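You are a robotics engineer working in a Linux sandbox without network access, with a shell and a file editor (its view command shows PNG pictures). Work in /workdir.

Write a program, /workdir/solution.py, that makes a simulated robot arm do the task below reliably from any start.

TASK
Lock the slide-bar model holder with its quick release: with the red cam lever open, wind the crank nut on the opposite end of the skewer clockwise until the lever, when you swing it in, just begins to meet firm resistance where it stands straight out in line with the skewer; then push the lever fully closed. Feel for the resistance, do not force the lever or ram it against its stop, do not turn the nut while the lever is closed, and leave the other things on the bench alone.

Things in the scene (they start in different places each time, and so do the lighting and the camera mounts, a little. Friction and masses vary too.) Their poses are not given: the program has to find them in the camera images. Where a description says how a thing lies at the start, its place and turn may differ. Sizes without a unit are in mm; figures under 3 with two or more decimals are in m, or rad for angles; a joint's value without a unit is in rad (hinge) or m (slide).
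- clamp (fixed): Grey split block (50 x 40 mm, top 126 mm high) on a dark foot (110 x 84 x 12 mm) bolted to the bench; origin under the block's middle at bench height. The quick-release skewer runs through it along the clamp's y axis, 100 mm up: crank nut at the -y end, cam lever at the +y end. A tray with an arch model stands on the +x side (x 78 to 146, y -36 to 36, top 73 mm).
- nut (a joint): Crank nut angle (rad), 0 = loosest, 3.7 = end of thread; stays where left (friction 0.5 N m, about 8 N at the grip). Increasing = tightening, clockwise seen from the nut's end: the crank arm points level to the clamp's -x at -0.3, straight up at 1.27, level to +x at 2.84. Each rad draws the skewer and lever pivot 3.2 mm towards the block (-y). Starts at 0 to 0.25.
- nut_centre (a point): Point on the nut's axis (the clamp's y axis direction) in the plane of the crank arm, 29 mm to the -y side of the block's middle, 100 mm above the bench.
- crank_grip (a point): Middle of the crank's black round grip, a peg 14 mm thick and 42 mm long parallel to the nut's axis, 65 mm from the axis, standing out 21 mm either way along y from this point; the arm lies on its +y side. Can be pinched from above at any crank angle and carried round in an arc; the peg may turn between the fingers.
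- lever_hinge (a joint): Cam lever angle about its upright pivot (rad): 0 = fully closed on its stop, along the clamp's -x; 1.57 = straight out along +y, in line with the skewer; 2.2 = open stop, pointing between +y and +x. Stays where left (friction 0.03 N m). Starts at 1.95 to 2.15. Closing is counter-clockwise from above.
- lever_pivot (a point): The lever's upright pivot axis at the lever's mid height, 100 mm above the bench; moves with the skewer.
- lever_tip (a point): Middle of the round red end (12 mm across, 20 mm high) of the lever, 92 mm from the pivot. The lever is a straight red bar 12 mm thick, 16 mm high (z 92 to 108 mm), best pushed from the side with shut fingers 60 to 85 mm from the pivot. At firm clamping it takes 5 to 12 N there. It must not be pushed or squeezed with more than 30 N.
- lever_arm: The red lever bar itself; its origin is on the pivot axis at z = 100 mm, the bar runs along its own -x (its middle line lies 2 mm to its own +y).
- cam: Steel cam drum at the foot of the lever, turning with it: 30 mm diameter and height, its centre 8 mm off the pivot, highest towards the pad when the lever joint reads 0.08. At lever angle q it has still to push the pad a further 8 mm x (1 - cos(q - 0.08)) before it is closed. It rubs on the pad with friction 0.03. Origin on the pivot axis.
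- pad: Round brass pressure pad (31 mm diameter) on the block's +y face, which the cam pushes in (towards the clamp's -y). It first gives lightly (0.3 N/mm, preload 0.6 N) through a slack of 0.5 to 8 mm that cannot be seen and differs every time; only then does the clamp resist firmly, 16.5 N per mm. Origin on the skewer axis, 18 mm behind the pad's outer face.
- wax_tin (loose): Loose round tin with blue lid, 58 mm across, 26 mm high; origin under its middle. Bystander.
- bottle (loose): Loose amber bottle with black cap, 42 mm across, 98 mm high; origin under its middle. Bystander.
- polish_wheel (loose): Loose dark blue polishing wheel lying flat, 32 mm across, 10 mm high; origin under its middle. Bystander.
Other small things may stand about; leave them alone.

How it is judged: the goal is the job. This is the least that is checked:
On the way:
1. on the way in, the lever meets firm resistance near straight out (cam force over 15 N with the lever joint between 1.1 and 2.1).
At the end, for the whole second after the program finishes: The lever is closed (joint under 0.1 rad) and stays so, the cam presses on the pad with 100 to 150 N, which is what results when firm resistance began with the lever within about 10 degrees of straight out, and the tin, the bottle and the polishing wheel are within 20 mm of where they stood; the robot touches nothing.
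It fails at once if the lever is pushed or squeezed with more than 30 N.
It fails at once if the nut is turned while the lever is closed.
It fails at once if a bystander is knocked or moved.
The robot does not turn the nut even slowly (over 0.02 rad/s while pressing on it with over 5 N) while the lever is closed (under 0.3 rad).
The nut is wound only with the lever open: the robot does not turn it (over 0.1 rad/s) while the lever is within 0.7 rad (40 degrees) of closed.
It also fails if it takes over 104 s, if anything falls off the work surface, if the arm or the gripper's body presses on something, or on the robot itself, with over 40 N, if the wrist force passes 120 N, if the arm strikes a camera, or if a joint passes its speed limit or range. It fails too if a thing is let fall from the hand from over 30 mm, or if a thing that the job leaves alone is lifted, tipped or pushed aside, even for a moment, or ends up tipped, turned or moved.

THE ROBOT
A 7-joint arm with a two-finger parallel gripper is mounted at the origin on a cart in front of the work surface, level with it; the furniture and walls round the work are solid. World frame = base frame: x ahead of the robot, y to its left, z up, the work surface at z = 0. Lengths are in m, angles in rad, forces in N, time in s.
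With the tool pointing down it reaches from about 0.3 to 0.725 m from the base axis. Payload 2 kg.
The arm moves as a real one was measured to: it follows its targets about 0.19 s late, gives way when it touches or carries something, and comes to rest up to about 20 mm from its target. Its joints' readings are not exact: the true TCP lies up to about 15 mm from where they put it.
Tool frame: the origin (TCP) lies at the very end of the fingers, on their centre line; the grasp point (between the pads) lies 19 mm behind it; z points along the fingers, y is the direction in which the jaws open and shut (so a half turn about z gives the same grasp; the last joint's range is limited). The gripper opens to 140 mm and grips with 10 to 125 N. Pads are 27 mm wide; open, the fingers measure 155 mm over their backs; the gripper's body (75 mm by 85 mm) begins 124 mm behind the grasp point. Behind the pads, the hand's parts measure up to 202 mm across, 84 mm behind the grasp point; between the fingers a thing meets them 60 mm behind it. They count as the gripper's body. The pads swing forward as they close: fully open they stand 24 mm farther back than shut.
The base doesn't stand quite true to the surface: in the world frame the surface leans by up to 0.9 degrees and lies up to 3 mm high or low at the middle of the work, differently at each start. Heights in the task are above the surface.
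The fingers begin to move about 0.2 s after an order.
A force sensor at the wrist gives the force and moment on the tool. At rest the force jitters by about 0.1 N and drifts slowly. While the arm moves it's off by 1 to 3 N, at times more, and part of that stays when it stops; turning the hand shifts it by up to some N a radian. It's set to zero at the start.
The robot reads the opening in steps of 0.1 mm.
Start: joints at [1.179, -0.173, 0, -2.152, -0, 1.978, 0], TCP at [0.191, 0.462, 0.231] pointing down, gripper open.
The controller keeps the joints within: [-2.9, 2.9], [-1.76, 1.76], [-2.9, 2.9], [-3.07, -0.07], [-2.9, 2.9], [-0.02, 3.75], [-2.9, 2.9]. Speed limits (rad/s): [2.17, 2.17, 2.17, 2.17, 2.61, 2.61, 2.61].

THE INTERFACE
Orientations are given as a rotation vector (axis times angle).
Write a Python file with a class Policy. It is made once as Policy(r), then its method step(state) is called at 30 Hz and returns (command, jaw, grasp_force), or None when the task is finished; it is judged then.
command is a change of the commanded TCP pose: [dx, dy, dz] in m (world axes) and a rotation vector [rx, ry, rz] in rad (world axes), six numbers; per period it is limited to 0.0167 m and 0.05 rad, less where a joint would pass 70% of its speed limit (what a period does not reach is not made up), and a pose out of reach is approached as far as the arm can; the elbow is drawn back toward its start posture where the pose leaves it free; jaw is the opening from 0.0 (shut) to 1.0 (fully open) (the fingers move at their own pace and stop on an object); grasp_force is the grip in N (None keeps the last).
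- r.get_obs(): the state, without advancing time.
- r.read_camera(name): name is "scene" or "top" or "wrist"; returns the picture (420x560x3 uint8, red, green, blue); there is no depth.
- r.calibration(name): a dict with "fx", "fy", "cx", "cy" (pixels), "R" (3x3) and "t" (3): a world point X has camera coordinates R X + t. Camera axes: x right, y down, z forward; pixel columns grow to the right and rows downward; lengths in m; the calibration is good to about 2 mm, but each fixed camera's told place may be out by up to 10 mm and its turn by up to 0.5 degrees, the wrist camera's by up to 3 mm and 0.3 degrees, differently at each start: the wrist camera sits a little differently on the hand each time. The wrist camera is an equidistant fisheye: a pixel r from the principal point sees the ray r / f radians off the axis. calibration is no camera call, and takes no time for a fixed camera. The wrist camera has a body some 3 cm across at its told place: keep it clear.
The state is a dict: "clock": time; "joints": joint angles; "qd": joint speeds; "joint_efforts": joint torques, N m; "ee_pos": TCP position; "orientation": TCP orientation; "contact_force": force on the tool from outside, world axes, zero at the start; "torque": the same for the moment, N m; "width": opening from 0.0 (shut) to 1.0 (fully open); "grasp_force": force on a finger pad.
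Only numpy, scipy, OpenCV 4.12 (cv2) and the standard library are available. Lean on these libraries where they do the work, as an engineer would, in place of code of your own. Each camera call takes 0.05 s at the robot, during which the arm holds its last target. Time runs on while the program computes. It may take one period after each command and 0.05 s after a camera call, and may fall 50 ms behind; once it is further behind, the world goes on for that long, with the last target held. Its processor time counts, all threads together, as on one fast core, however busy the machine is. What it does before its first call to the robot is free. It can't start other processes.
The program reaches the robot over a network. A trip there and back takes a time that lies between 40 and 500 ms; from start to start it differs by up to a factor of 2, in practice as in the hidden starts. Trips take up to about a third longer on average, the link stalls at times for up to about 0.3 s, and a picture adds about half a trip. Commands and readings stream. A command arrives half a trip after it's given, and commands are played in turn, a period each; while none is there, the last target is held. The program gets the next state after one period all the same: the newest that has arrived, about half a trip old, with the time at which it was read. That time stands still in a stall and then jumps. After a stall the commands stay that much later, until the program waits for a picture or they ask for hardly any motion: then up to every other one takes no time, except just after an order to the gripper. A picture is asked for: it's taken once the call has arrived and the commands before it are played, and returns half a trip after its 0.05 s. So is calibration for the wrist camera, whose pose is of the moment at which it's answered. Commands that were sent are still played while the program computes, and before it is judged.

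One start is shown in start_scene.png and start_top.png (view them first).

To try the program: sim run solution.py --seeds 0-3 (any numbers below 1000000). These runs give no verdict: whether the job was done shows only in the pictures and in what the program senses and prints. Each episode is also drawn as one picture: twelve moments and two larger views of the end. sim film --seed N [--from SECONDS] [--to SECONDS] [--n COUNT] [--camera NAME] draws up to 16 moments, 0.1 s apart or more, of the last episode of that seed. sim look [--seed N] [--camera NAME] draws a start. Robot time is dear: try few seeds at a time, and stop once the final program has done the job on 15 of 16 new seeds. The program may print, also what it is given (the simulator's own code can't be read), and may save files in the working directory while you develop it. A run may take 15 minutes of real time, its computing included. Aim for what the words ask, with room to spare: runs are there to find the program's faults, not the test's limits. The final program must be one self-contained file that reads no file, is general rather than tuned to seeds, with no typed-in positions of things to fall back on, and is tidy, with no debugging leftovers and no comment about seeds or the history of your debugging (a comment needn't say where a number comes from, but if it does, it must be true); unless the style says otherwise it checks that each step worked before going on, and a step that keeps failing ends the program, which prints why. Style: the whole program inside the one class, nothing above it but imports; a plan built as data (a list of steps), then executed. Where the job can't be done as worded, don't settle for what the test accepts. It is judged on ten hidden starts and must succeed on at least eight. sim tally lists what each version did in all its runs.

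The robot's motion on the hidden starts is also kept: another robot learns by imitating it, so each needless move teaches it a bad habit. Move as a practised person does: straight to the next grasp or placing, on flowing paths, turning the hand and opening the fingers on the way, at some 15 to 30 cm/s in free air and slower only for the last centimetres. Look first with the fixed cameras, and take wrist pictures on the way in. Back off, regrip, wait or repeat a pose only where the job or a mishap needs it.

View /workdir/start_scene.png

View /workdir/start_top.png

```bash
cd /workdir; ls -la; sim --help; sim run --help; sim look --help; sim film --help; nproc; python3 -V
```

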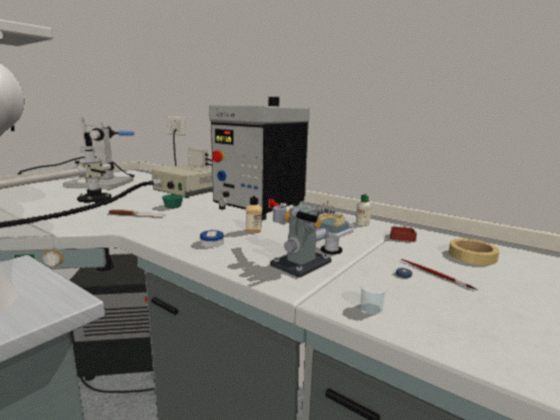

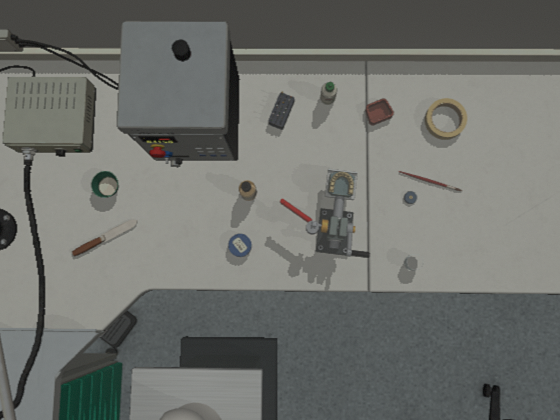

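```text
total 652
drwxr-xr-x  3 agent agent   4096 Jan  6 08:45 .
drwxr-xr-x 23 root  root    4096 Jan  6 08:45 ..
drwxr-xr-x  2 agent agent   4096 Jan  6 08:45 pics
-rw-r--r--  1 agent agent 370637 Jan  1  1970 start_scene.png
-rw-r--r--  1 agent agent 279030 Jan  1  1970 start_top.png
usage: sim [-h] {run,look,film,tally} ...

positional arguments:
  {run,look,film,tally}

options:
  -h, --help            show this help message and exit
usage: sim run [-h] [--seeds SEEDS] [--film] program

positional arguments:
  program

options:
  -h, --help     show this help message and exit
  --seeds SEEDS
  --film
usage: sim look [-h] [--seed SEED] [--camera CAMERA]

options:
  -h, --help       show this help message and exit
  --seed SEED
  --camera CAMERA
usage: sim film [-h] [--seed SEED] [--from START] [--to STOP] [--n N]
                [--camera CAMERA]

options:
  -h, --help       show this help message and exit
  --seed SEED
  --from START
  --to STOP
  --n N
  --camera CAMERA
4
Python 3.13.15
```

```bash
cd /workdir; for s in 0 1 2 3; do for c in top scene wrist; do sim look --seed $s --camera $c; done; done; ls -la pics; python3 -c "import cv2,scipy,numpy;print(cv2.__version__,scipy.__version__,numpy.__version__)"; python3 -c "import matplotlib; print('mpl')"; sim tally
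```

```text
picture: /workdir/pics/look_1.png
picture: /workdir/pics/look_2.png
picture: /workdir/pics/look_3.png
picture: /workdir/pics/look_4.png
picture: /workdir/pics/look_5.png
picture: /workdir/pics/look_6.png
picture: /workdir/pics/look_7.png
picture: /workdir/pics/look_8.png
picture: /workdir/pics/look_9.png
picture: /workdir/pics/look_10.png
picture: /workdir/pics/look_11.png
picture: /workdir/pics/look_12.png
total 4116
drwxr-xr-x 2 agent agent   4096 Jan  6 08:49 .
drwxr-xr-x 3 agent agent   4096 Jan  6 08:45 ..
-rw-r--r-- 1 agent agent 281534 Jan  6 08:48 look_1.png
-rw-r--r-- 1 agent agent 283562 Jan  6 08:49 look_10.png
-rw-r--r-- 1 agent agent 371396 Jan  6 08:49 look_11.png
-rw-r--r-- 1 agent agent 396372 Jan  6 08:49 look_12.png
-rw-r--r-- 1 agent agent 364263 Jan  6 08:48 look_2.png
-rw-r--r-- 1 agent agent 390281 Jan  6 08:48 look_3.png
-rw-r--r-- 1 agent agent 283050 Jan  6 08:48 look_4.png
-rw-r--r-- 1 agent agent 370547 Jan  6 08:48 look_5.png
-rw-r--r-- 1 agent agent 386193 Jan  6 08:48 look_6.png
-rw-r--r-- 1 agent agent 289892 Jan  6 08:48 look_7.png
-rw-r--r-- 1 agent agent 373202 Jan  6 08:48 look_8.png
-rw-r--r-- 1 agent agent 392658 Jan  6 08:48 look_9.png
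4.12.0 1.16.1 2.3.5
no runs yet
Traceback (most recent call last):
  File "<string>", line 1, in <module>
    import matplotlib; print('mpl')
    ^^^^^^^^^^^^^^^^^
ModuleNotFoundError: No module named 'matplotlib'
```

```bash
cd /workdir; python3 -c "
import cv2,numpy as np
rows=[np.hstack([cv2.imread(f'pics/look_{3*s+c+1}.png') for c in range(3)]) for s in range(4)]
cv2.imwrite('m.png',np.vstack(rows))"
```

View /workdir/m.png

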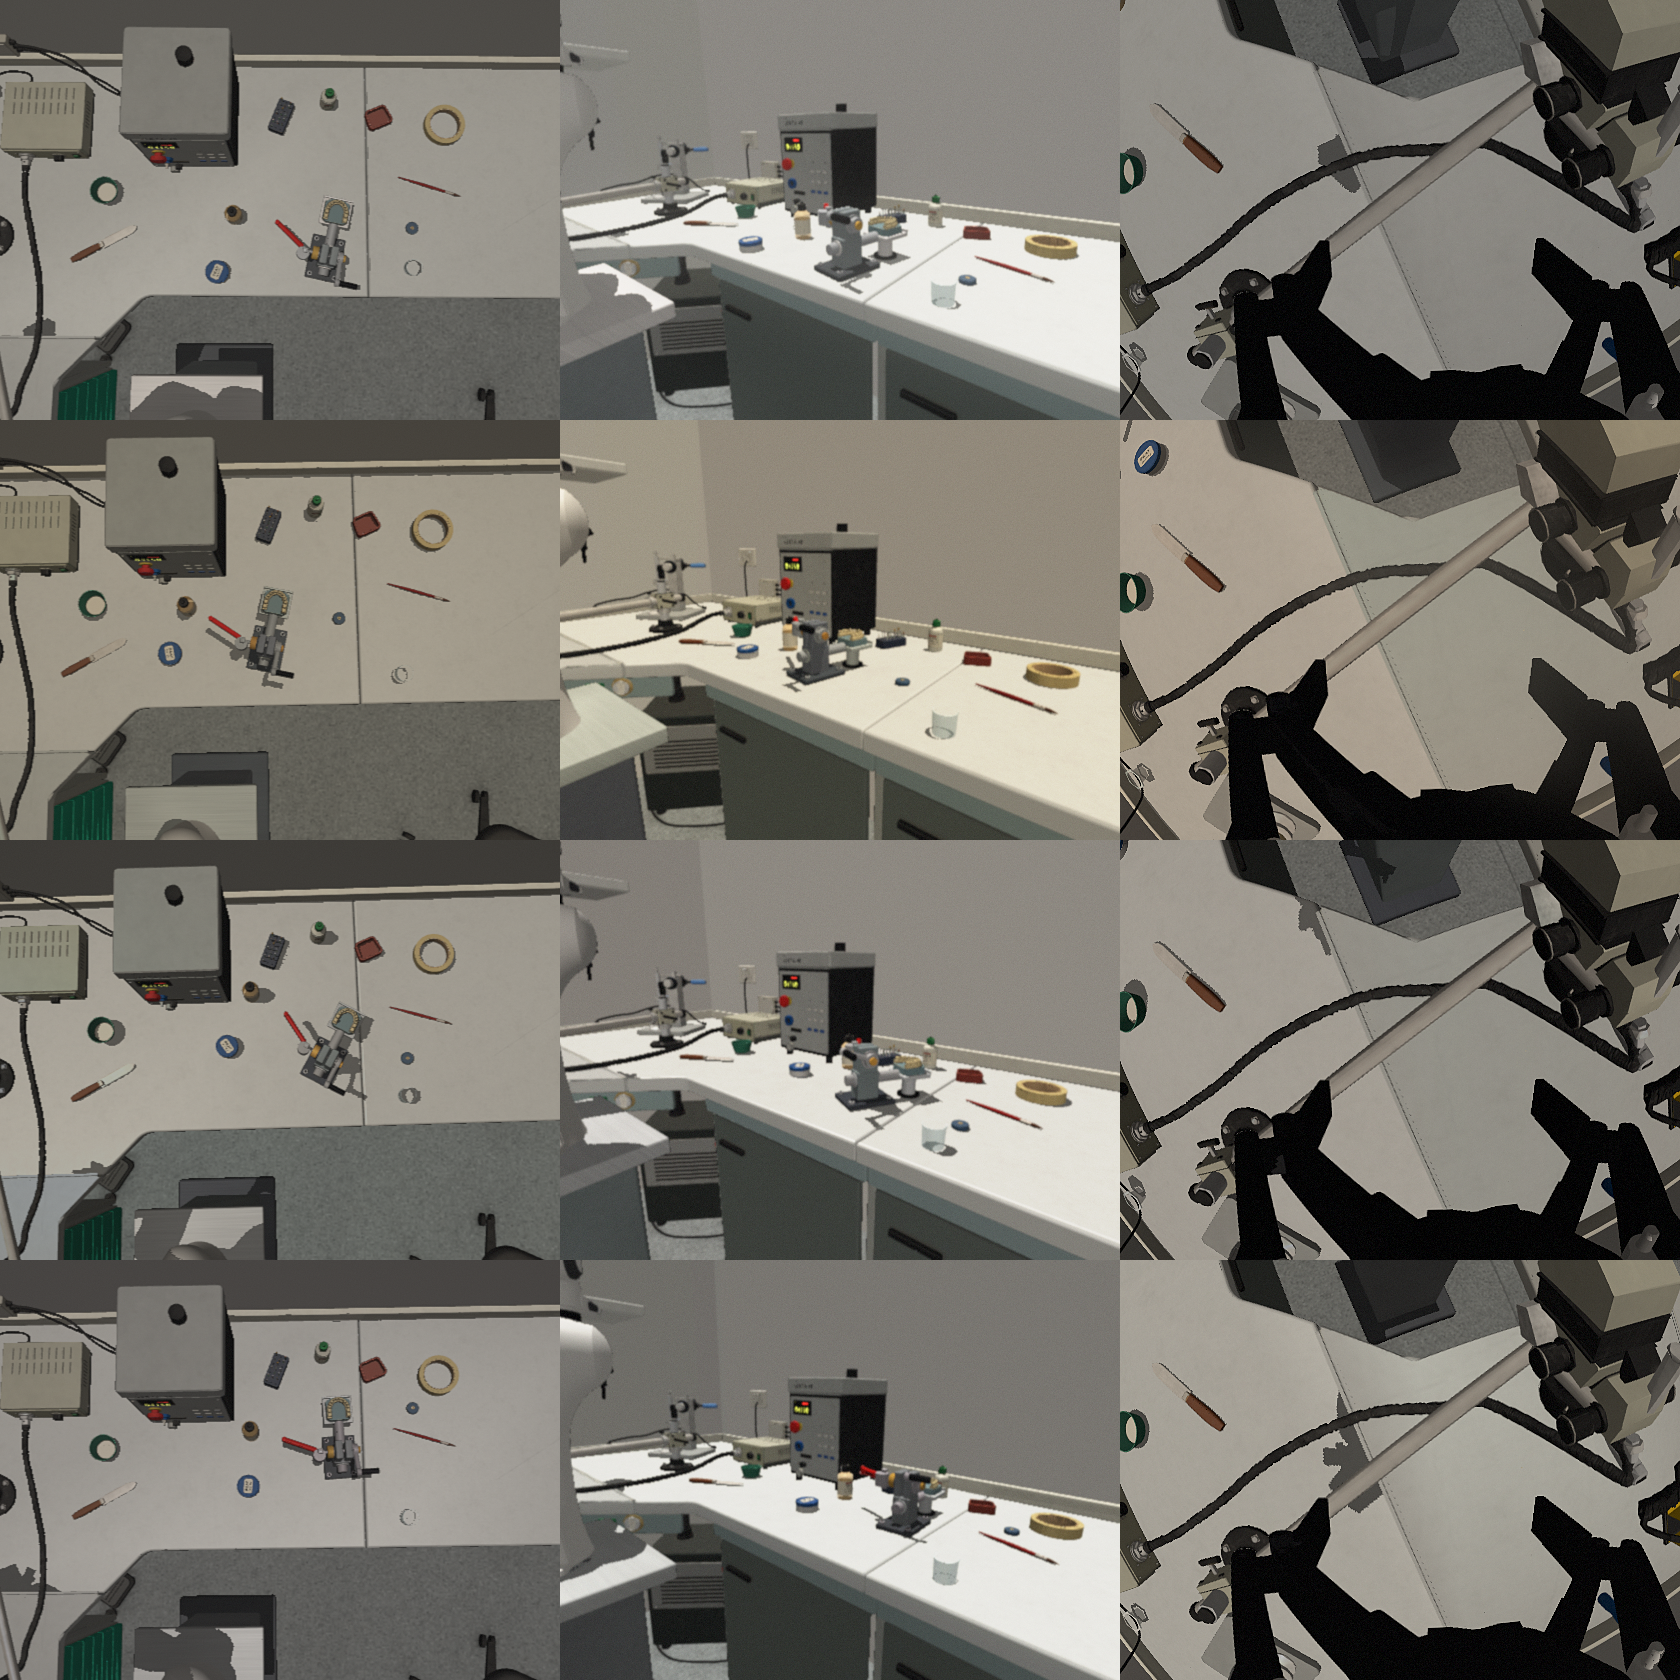

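```bash
cd /workdir; mkdir -p data dev; cat > dev/grab.py <<'E'
import numpy as np, pickle, time, os
class Policy:
    def __init__(s,r):
        s.r=r
    def step(s,st):
        r=s.r; d={'st':st}
        for c in ('top','scene','wrist'):
            t=r.get_obs()['clock']
            d[c]=r.read_camera(c); t1=r.get_obs()['clock']; d[c+'_cal']=r.calibration(c)
            print(c,t,t1,r.get_obs()['clock'],d[c+'_cal'])
        print(st)
        pickle.dump(d,open('/workdir/data/grab_%d.pkl'%time.time_ns(),'wb'))
        return None
E
time sim run dev/grab.py --seeds 0-1; ls data
```

```text
seed 0: ran (2.18 s)
  peaks (forces smoothed over 0.04 s; joint_speed as a share of its limit): {'wrist_N': 0.05, 'joint_speed': 0.0}
  printed:
    top 0.0 0.1833 0.1833 {'fx': 558.760901156665, 'fy': 558.760901156665, 'cx': 280.02203386322867, 'cy': 211.39527703534765, 'R': array([[-2.22016171e-04, -9.99978831e-01, -6.50292100e-03],
           [-9.88602231e-01,  1.19850185e-03, -1.50546316e-01],
           [ 1.50550923e-01,  6.39537849e-03, -9.88581569e-01]]), 't': array([-0.20023412,  0.5532636 ,  1.34049307])}
    scene 0.1833 0.4333 0.4333 {'fx': 361.9701448465529, 'fy': 361.9701448465529, 'cx': 278.22386714931423, 'cy': 208.95568797009614, 'R': array([[ 0.6247773 , -0.77969965, -0.04149425],
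           [-0.19546835, -0.1047366 , -0.97510121],
           [ 0.75594011,  0.61733192, -0.21784365]]), 't': array([-0.50246168,  0.18152179,  0.61250102])}
    wrist 0.4333 0.6833 0.8083 {'fx': 325.19226210127806, 'fy': 325.19226210127806, 'cx': 276.9371880224405, 'cy': 210.32066769323492, 'R': array([[-9.24366321e-01,  3.81505812e-01, -4.68676991e-04],
           [ 3.70348066e-01,  8.97625337e-01,  2.38979213e-01],
           [ 9.15926552e-02,  2.20730763e-01, -9.71024570e-01]]), 't': array([ 0.02574223, -0.51494344,  0.34028157])}
    {'clock': 0.0, 'joints': array([ 1.17899725e+00, -1.70151805e-01,  5.77228681e-06, -2.15164369e+00,
           -2.52623939e-07,  1.97830459e+00,  5.62366966e-06]), 'qd': array([-0.00319224, -0.00140565, -0.00284305,  0.00016777,  0.00109731,
            0.00496399,  0.00052746]), 'joint_efforts': array([ -0.08903969, -26.33136578,  -0.29815163,  24.11455173,
             0.64984375,   2.61406286,  -0.04477513]), 'ee_pos': array([0.19080379, 0.46182324, 0.22959053]), 'orientation': array([ 2.60987697,  1.74556366, -0.00415816]), 'contact_force': array([0., 0., 0.]), 'torque': array([-0.00222436, -0.0014388 , -0.00334578]), 'grasp_force': 0.0, 'width': 1.0003499999999999}
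seed 1: ran (1.9 s)
  peaks (forces smoothed over 0.04 s; joint_speed as a share of its limit): {'wrist_N': 0.05, 'joint_speed': 0.0}
  printed:
    top 0.0 0.1333 0.1333 {'fx': 558.760901156665, 'fy': 558.760901156665, 'cx': 280.02203386322867, 'cy': 211.39527703534765, 'R': array([[-0.01899373, -0.99981601,  0.00268123],
           [-0.99324357,  0.01856167, -0.11455424],
           [ 0.1144834 , -0.00483893, -0.99341338]]), 't': array([-0.20268411,  0.51857243,  1.34775137])}
    scene 0.1333 0.3083 0.3083 {'fx': 361.9701448465529, 'fy': 361.9701448465529, 'cx': 278.22386714931423, 'cy': 208.95568797009614, 'R': array([[ 0.62718209, -0.77877927, -0.01206127],
           [-0.19179944, -0.13941804, -0.97148113],
           [ 0.75488781,  0.61160891, -0.23680992]]), 't': array([-0.5060764 ,  0.17032307,  0.58578027])}
    wrist 0.3083 0.475 0.5583 {'fx': 325.19226210127806, 'fy': 325.19226210127806, 'cx': 276.9371880224405, 'cy': 210.32066769323492, 'R': array([[-9.24375794e-01,  3.81482860e-01, -4.69007542e-04],
           [ 3.70327743e-01,  8.97639476e-01,  2.38957600e-01],
           [ 9.15792284e-02,  2.20712935e-01, -9.71029889e-01]]), 't': array([ 0.02574317, -0.51494202,  0.3402823 ])}
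    {'clock': 0.0, 'joints': array([ 1.17902456e+00, -1.70107026e-01,  8.29660157e-07, -2.15163185e+00,
            9.11950995e-07,  1.97831763e+00, -1.45415799e-06]), 'qd': array([-2.73437829e-03,  8.68360265e-05,  2.82893563e-03,  2.60970579e-03,
            1.64360900e-03,  3.06275949e-03,  1.48038667e-03]), 'joint_efforts': array([ -0.30921332, -25.9525501 ,  -0.54743615,  24.19248111,
             0.64935833,   2.64791403,  -0.04348924]), 'ee_pos': array([0.19079495, 0.46183233, 0.22957487]), 'orientation': array([ 2.60984368,  1.74559627, -0.00418576]), 'contact_force': array([0., 0., 0.]), 'torque': array([ 0.00330165, -0.00755403,  0.00223494]), 'grasp_force': 0.0, 'width': 1.0003499999999999}
2 run
grab_1799225449350382555.pkl
grab_1799225449681136542.pkl

real	0m8.999s
user	0m0.051s
sys	0m0.011s
```

```bash
cd /workdir; cat > dev/a.py <<'E'
import pickle,glob,numpy as np,cv2
from scipy.spatial.transform import Rotation as Ro
np.set_printoptions(precision=4,suppress=True)
for f in sorted(glob.glob('data/grab*')):
    d=pickle.load(open(f,'rb')); st=d['st']
    Rt=Ro.from_rotvec(st['orientation']).as_matrix(); c=d['wrist_cal']
    C=-c['R'].T@c['t']
    print(Rt, Rt.T@(C-st['ee_pos']), Rt.T@c['R'].T,sep='\n')
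    for n in('top','scene'):
        c=d[n+'_cal'];print(n,-c['R'].T@c['t'])
    c=d['top_cal'];C=-c['R'].T@c['t']
    def bp(u,v,z):
        r=c['R'].T@np.array([(u-c['cx'])/c['fx'],(v-c['cy'])/c['fy'],1]);return C+r*(z-C[2])/r[2]
    print(bp(325,255,.1),bp(238,165,0),bp(232,133,.3),bp(120,133,.3),bp(150,297,0))
ims=[]
for i,(u,v) in zip((1,4,7,10),((315,245),(255,220),(325,210),(330,185))):
    im=cv2.imread(f'pics/look_{i}.png')[v-60:v+60,u-70:u+70]
    ims.append(cv2.resize(im,None,fx=5,fy=5,interpolation=cv2.INTER_CUBIC))
cv2.imwrite('m.png',np.vstack([np.hstack(ims[:2]),np.hstack(ims[2:])]))
E
python3 dev/a.py
```

View /workdir/m.png

```text
[[ 0.3818  0.9242 -0.0012]
 [ 0.9242 -0.3818 -0.003 ]
 [-0.0032 -0.     -1.    ]]
[-0.0817  0.0254 -0.2236]
[[-0.0004  0.9703  0.2421]
 [-1.     -0.0005  0.0004]
 [ 0.0005 -0.2421  0.9703]]
top [ 0.3569 -0.2058  1.3988]
scene [-0.0921 -0.7286  0.2981]
[ 0.4029 -0.3145  0.1   ] [ 0.6389 -0.1079  0.    ] [ 0.6441 -0.1175  0.3   ] [0.6482 0.1076 0.3   ] [0.3109 0.1132 0.    ]
[[ 0.3818  0.9242 -0.0012]
 [ 0.9242 -0.3819 -0.0029]
 [-0.0032  0.     -1.    ]]
[-0.0817  0.0254 -0.2236]
[[-0.0004  0.9703  0.2421]
 [-1.     -0.0005  0.0004]
 [ 0.0005 -0.2421  0.9703]]
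top [ 0.3451 -0.2095  1.4072]
scene [-0.1136 -0.7509  0.2896]
[ 0.4409 -0.3061  0.1   ] [ 0.6807 -0.0919  0.    ] [ 0.6763 -0.1039  0.3   ] [0.6768 0.126  0.3   ] [0.3439 0.1239 0.    ]
```

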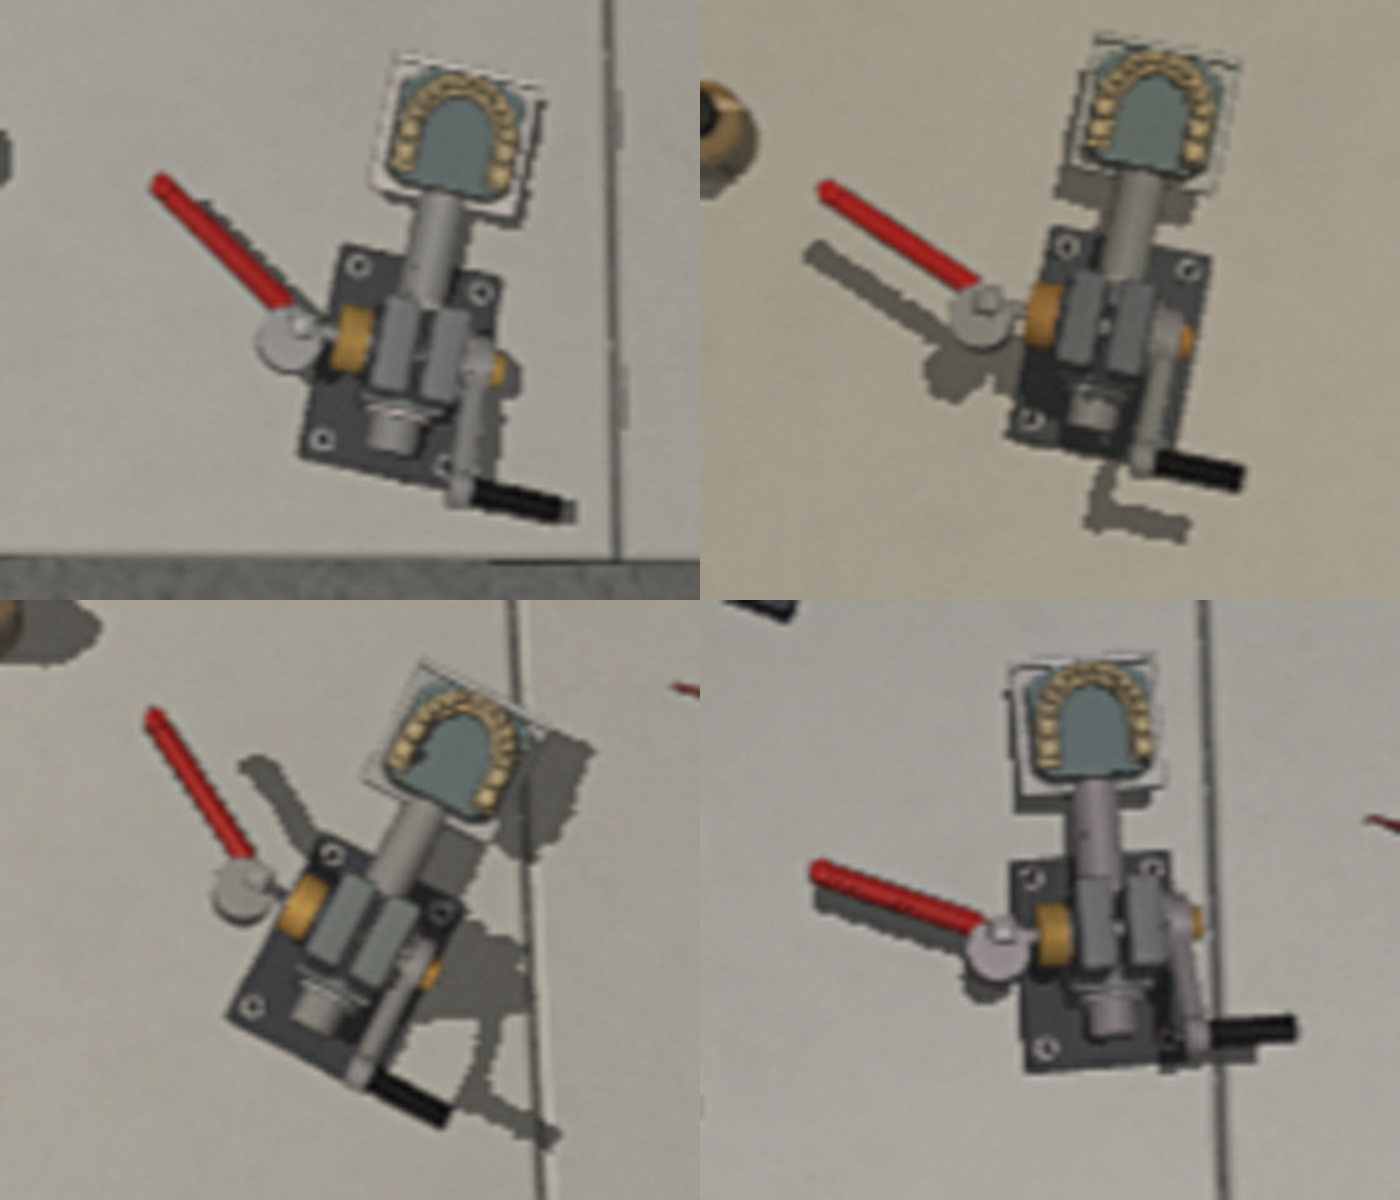

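```bash
cd /workdir; cat > dev/top.py <<'E'
import numpy as np, cv2
def bp(c,uv,z):
    uv=np.atleast_2d(uv); C=-c['R'].T@c['t']
    r=np.c_[(uv[:,0]-c['cx'])/c['fx'],(uv[:,1]-c['cy'])/c['fy'],np.ones(len(uv))]@c['R']
    return C+r*((z-C[2])/r[:,2])[:,None]
def blobs(mask,c,z,minn=12):
    n,lab=cv2.connectedComponents(mask.astype(np.uint8)); out=[]
    for i in range(1,n):
        v,u=np.nonzero(lab==i)
        if len(u)<minn or len(u)>2000: continue
        P=bp(c,np.c_[u,v],z)[:,:2]; m=P.mean(0); w,V=np.linalg.eigh(np.cov((P-m).T))
        out.append((m,V[:,1],np.sqrt(12*w[1]),np.sqrt(12*max(w[0],0))))
    return out
def find(im,c,verbose=False):
    f=im.astype(float); R,G,B=f[...,0],f[...,1],f[...,2]
    red=[b for b in blobs((R>2.0*G)&(R>2*B)&(R>60),c,.105) if .06<b[2]<.11 and .006<b[3]<.02]
    blk=[b for b in blobs(f.max(2)<38,c,.13) if .03<b[2]<.055 and .008<b[3]<.02]
    brass=[b for b in blobs((R>1.8*B)&(G>1.35*B)&(R<1.8*G)&(R>60),c,.11) if .018<b[2]<.04]
    if verbose: print(red,blk,brass,sep='\n')
    for r in red:
        for p in brass:
            if not .05<np.linalg.norm(r[0]-p[0])<.11: continue
            for k in blk:
                d=k[0]-p[0]
                if .085<np.linalg.norm(d)<.12:
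                    psi=np.arctan2(d[1],d[0])-np.arctan2(-.084,-.059)
                    psi=(psi+np.pi)%(2*np.pi)-np.pi
                    return p[0]-.029*np.array([-np.sin(psi),np.cos(psi)]),psi
if __name__=='__main__':
    import pickle,glob
    for f in sorted(glob.glob('data/grab*')):
        d=pickle.load(open(f,'rb')); print(find(d['top'],d['top_cal'],True))
E
python3 dev/top.py
(cat dev/top.py | sed '/^if __name__/,$d'; cat <<'E'
import pickle,time
from scipy.spatial.transform import Rotation as Ro
class Policy:
    def __init__(s,r):
        s.r=r; s.g=s.run(); s.log=[]; s.pics=[]; s.jaw=1.
    def step(s,st):
        s.st=st
        c=next(s.g,None)
        if c is None:
            pickle.dump((s.log,s.pics),open('/workdir/data/surv_%d.pkl'%time.time_ns(),'wb'));return None
        s.log.append((st,s.p.copy(),s.a,s.tag))
        return c,s.jaw,None
    def go(s,fn,T,tag):
        s.tag=tag
        n=int(T*30)
        for i in range(1,n+1):
            u=i/n; u=u*u*(3-2*u)
            p,a=fn(u); c=np.r_[p-s.p,0,0,a-s.a]; s.p=p;s.a=a
            yield c
    def line(s,p,a,T,tag='line'):
        p0,a0=s.p.copy(),s.a
        yield from s.go(lambda u:(p0+u*(p-p0),a0+u*(a-a0)),T,tag)
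    def wait(s,T): yield from s.line(s.p,s.a,T,'wait')
    def pic(s):
        im=s.r.read_camera('wrist'); st=s.r.get_obs(); s.pics.append((im,s.r.calibration('wrist'),st,s.r.get_obs()))
    def run(s):
        r=s.r; o,psi=find(r.read_camera('top'),r.calibration('top')); print(o,psi)
        W=lambda x,y,z: np.r_[o+Ro.from_euler('z',psi).as_matrix()[:2,:2]@[x,y],z]
        s.p=s.st['ee_pos'].copy(); X=Ro.from_rotvec(s.st['orientation']).as_matrix()[:,0]; s.a=np.arctan2(X[1],X[0])
        p0=s.p.copy();a0=s.a;p1=W(-.06,-.055,.21);a1=psi-np.pi/2; m=np.array([.52,.12,.32])
        s.jaw=.4
        yield from s.go(lambda u:((1-u)**2*p0+2*u*(1-u)*m+u*u*p1,a0+u*(a1-a0)),4,'transit')
        yield from s.wait(.8); s.pic()
        yield from s.line(W(-.06,-.055,.165),a1,.8)
        yield from s.wait(.6); s.pic()
        yield from s.line(W(.0,.0,.18),a1,.8)
        yield from s.wait(.6); s.pic()
        s.jaw=0
        arc=lambda q:W(-.07*np.cos(q),.06+.07*np.sin(q),.15)
        yield from s.line(arc(2.3),a1,1.2)
        yield from s.wait(.6); s.pic()
        yield from s.go(lambda u:(arc(2.3-2.3*u),a1),5,'arc')
        yield from s.wait(.8); s.pic()
        yield from s.line(arc(2.3),a1,1.2)
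        yield from s.wait(.6)
        yield from s.go(lambda u:(arc(2.3-2.3*u),a1+1.5*u),5,'arcturn')
        yield from s.wait(.8); s.pic()
E
) > dev/surv.py; sim run dev/surv.py --seeds 0-1
```

```text
[(array([ 0.51956071, -0.08092829]), array([0.56459853, 0.82536568]), np.float64(0.0824353047177833), np.float64(0.010011799688968067))]
[(array([0.85756553, 0.2734703 ]), array([0.58973191, 0.80759908]), np.float64(0.05463676668233839), np.float64(0.008159668971983471)), (array([ 0.40685177, -0.21914795]), array([0.21035548, 0.97762496]), np.float64(0.03926018334583694), np.float64(0.009765115689826973))]
[(array([0.67308381, 0.10318961]), array([0.01588519, 0.99987382]), np.float64(0.029209107773368548), np.float64(0.007117636546040539)), (array([ 0.57077844, -0.0018526 ]), array([-0.90027137,  0.43532915]), np.float64(0.01898772111370163), np.float64(0.00680490980347707)), (array([ 0.48079012, -0.14892577]), array([-0.97542869,  0.22031539]), np.float64(0.02843448534672256), np.float64(0.012978159386875512))]
(array([ 0.47506144, -0.17735431]), np.float64(-0.19884827817759332))
[(array([ 0.49144394, -0.22242007]), array([0.69888956, 0.71522961]), np.float64(0.08217140520103272), np.float64(0.010875351824271679))]
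[(array([ 0.37125591, -0.35425445]), array([0.23439928, 0.97214041]), np.float64(0.03978913113450156), np.float64(0.010134160500412)), (array([ 0.15000446, -0.16790802]), array([-0.99941275, -0.03426599]), np.float64(0.0443947043658124), np.float64(0.008161477358511993))]
[(array([0.68863218, 0.0903665 ]), array([0.09128639, 0.99582468]), np.float64(0.032320942977869506), np.float64(0.008171727107746862)), (array([ 0.44649402, -0.28184635]), array([-0.96415735,  0.26533112]), np.float64(0.031091864262258673), np.float64(0.014310227425205064))]
(array([ 0.4409533 , -0.31031213]), np.float64(-0.1922411610858017))
seed 0: ran (26.72 s, 0.07 s of it while the program computed)
  peaks (forces smoothed over 0.04 s; joint_speed as a share of its limit): {'wrist_N': 0.98, 'joint_speed': 0.27}
  printed:
    [ 0.4409533  -0.31031213] -0.1922411610858017
seed 1: ran (25.87 s, 0.07 s of it while the program computed)
  peaks (forces smoothed over 0.04 s; joint_speed as a share of its limit): {'wrist_N': 0.94, 'joint_speed': 0.23}
  printed:
    [ 0.47506144 -0.17735431] -0.19884827817759332
seed 0 drawn, picture: /workdir/pics/film_4_0.png
seed 1 drawn, picture: /workdir/pics/film_4_1.png
2 run
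```

```bash
cd /workdir; ls data; python3 -c "
import pickle,glob,cv2,numpy as np
for k,f in enumerate(sorted(glob.glob('data/surv*'))):
    log,pics=pickle.load(open(f,'rb'))
    ims=[p[0][...,::-1] for p in pics]
    cv2.imwrite(f'm{k}.png',np.vstack([np.hstack(ims[:3]),np.hstack(ims[3:])]))
"
cat > dev/plot.py <<'E'
import numpy as np,cv2
COL=[(0,0,220),(0,160,0),(220,0,0),(0,0,0),(200,0,200),(0,160,200),(160,160,0)]
def plot(panels,fn,W=1500,H=260):
    out=[]
    for title,x,ys in panels:
        im=np.full((H,W,3),255,np.uint8); x=np.asarray(x,float); ys=np.asarray(ys,float).reshape(len(x),-1)
        lo,hi=np.nanmin(ys),np.nanmax(ys); hi+=1e-9
        X=lambda v:(60+(v-x.min())/(np.ptp(x)+1e-9)*(W-70)); Y=lambda v:H-20-(v-lo)/(hi-lo)*(H-40)
        def ticks(a,b,n):
            s=(b-a)/n; p=10**np.floor(np.log10(s)); s=p*min([1,2,5,10],key=lambda m:abs(m*p-s)); return np.arange(np.ceil(a/s)*s,b,s)
        for v in ticks(lo,hi,7): cv2.line(im,(60,int(Y(v))),(W,int(Y(v))),(220,)*3); cv2.putText(im,'%.3g'%round(v,6),(2,int(Y(v))+4),0,.4,(0,0,0))
        for v in ticks(x.min(),x.max()+1e-9,20): cv2.line(im,(int(X(v)),0),(int(X(v)),H-20),(220,)*3); cv2.putText(im,'%.3g'%round(v,6),(int(X(v))-8,H-5),0,.4,(0,0,0))
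        for j in range(ys.shape[1]):
            ok=np.isfinite(ys[:,j]); cv2.polylines(im,[np.c_[X(x[ok]),Y(ys[ok,j])].astype(np.int32)],False,COL[j%7],1,cv2.LINE_AA)
        cv2.putText(im,title,(70,14),0,.5,(0,0,0)); out.append(im)
    cv2.imwrite(fn,np.vstack(out))
E
cat > dev/b.py <<'E'
import pickle,glob,sys; sys.path.insert(0,'dev')
from plot import *
from scipy.spatial.transform import Rotation as Ro
P=[]
for f in sorted(glob.glob('data/surv*')):
    log,pics=pickle.load(open(f,'rb'))
    t=[l[0]['clock'] for l in log]
    g=lambda k:np.array([l[0][k] for l in log])
    cmd=np.array([l[1] for l in log])
    Rd=Ro.from_euler('z',[l[2] for l in log])*Ro.from_euler('x',np.pi)
    P+=[('err mm',t,np.clip(1e3*(g('ee_pos')-cmd),-25,25)),('rot err',t,np.clip((Ro.from_rotvec(g('orientation'))*Rd.inv()).as_rotvec(),-.06,.06)),('F',t,g('contact_force')),('M',t,g('torque'))]
plot(P,'m.png',H=220)
E
python3 dev/b.py
```

View /workdir/m0.png

View /workdir/m.png

View /workdir/pics/film_4_1.png

```text
grab_1799225449350382555.pkl
grab_1799225449681136542.pkl
surv_1799225567804732557.pkl
surv_1799225568722847609.pkl
```

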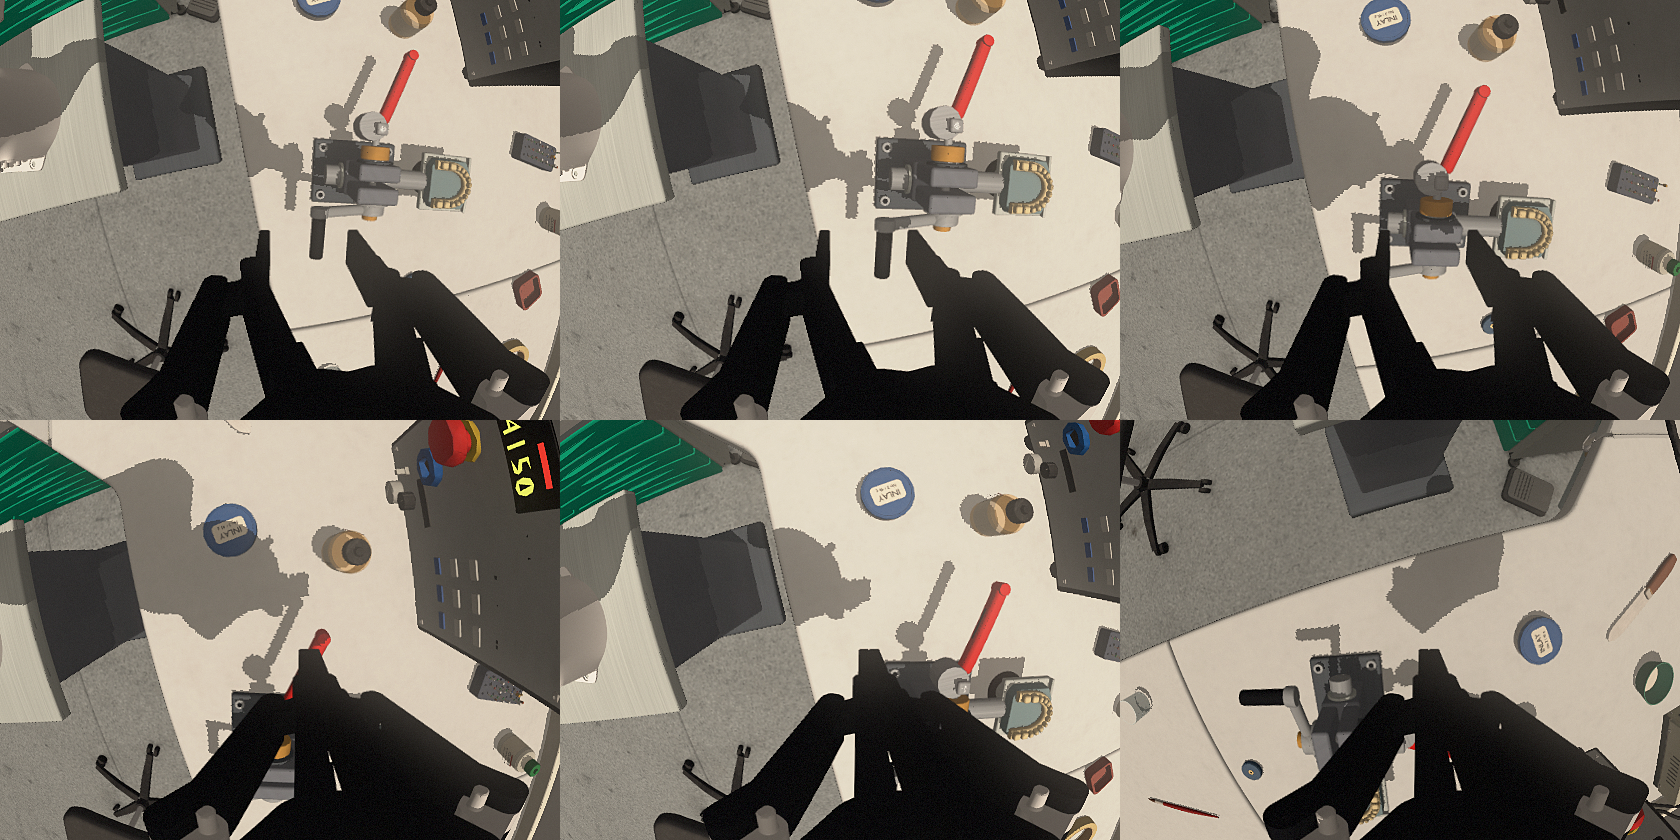

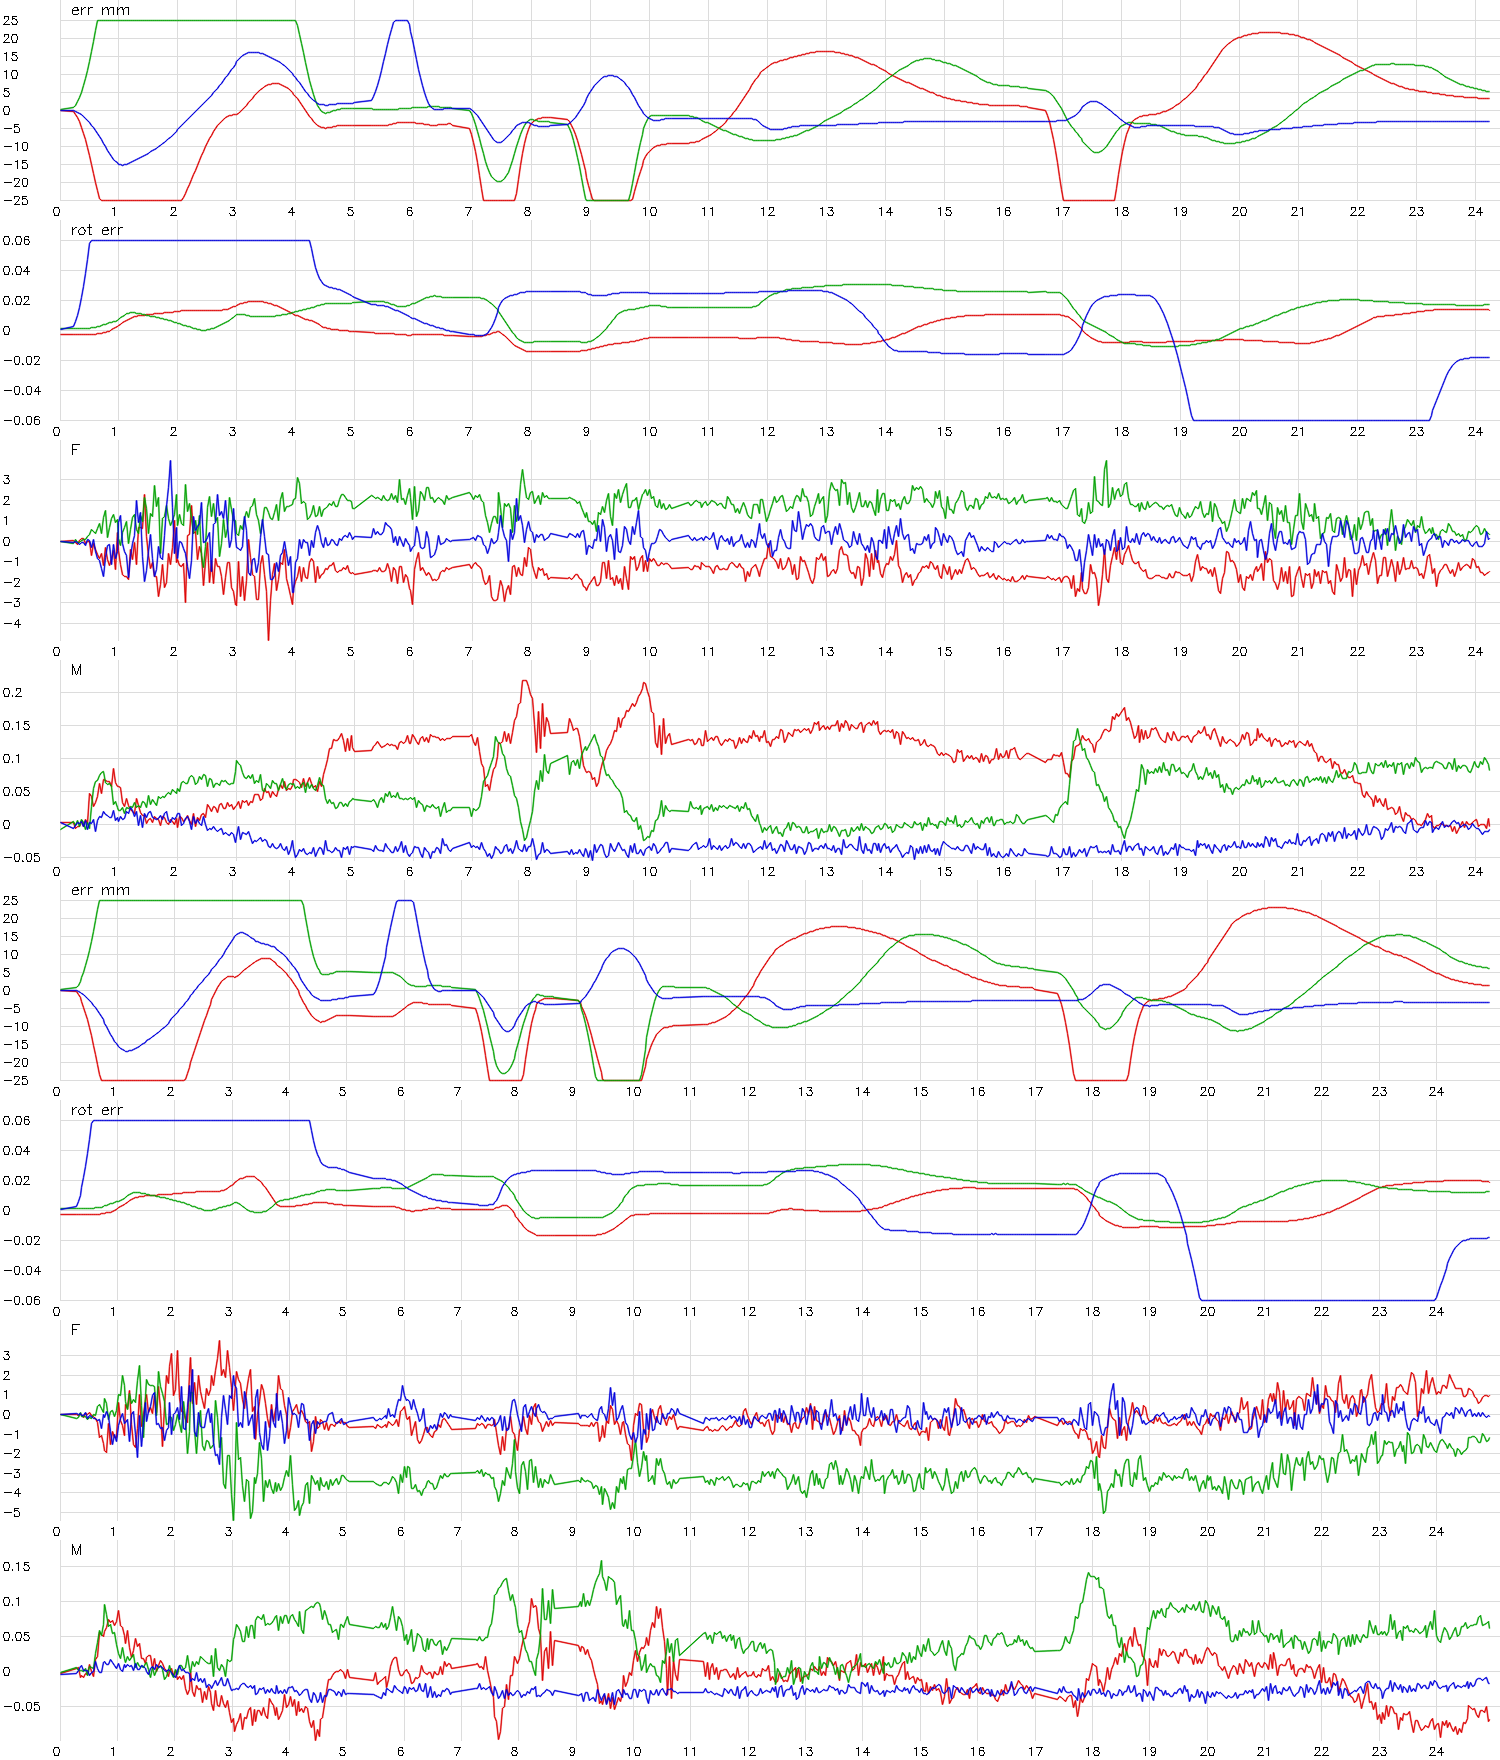

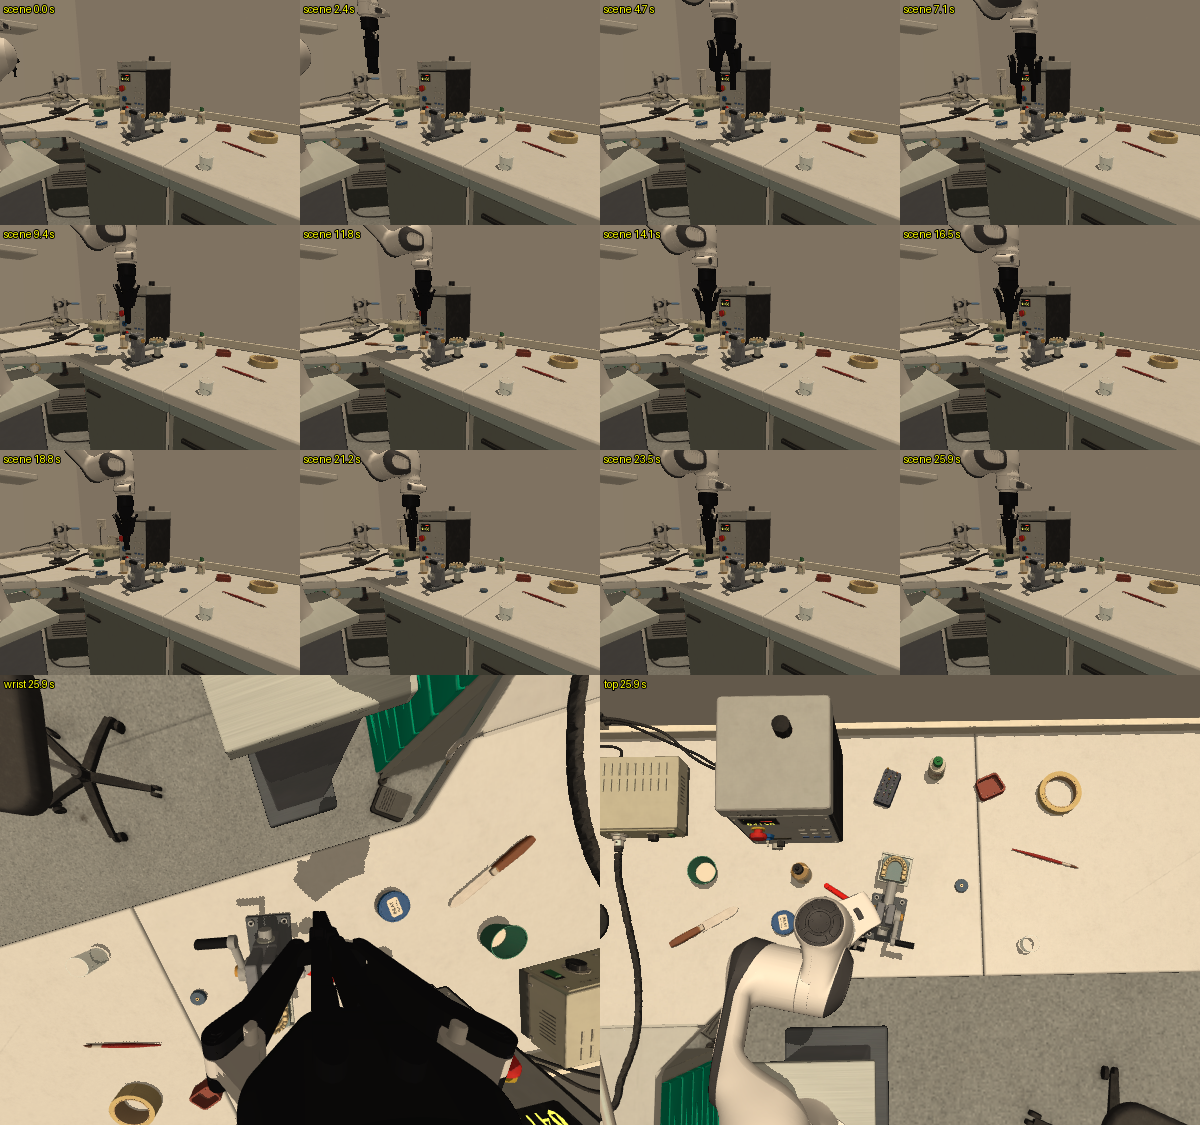

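```bash
cd /workdir; python3 -c "
import pickle,glob,cv2,numpy as np
o=[]
for k,f in enumerate(sorted(glob.glob('data/surv*'))):
    log,pics=pickle.load(open(f,'rb'))
    o.append(cv2.resize(pics[1][0][15:295,290:500,::-1],None,fx=4,fy=4,interpolation=cv2.INTER_CUBIC))
    for p in pics: print(p[2]['clock'],p[3]['clock'],log[-1][0]['clock'])
cv2.imwrite('m.png',np.hstack(o))
"
```

View /workdir/m.png

```text
5.175 5.25 24.2417
6.825 6.9083 24.2417
8.4833 8.5667 24.2417
10.5333 10.6167 24.2417
16.5917 16.675 24.2417
24.45 24.5333 24.2417
5.3 5.4333 24.9333
7.0833 7.2167 24.9333
8.8667 9.0 24.9333
11.05 11.1833 24.9333
17.225 17.3667 24.9333
25.2083 25.35 24.9333
```

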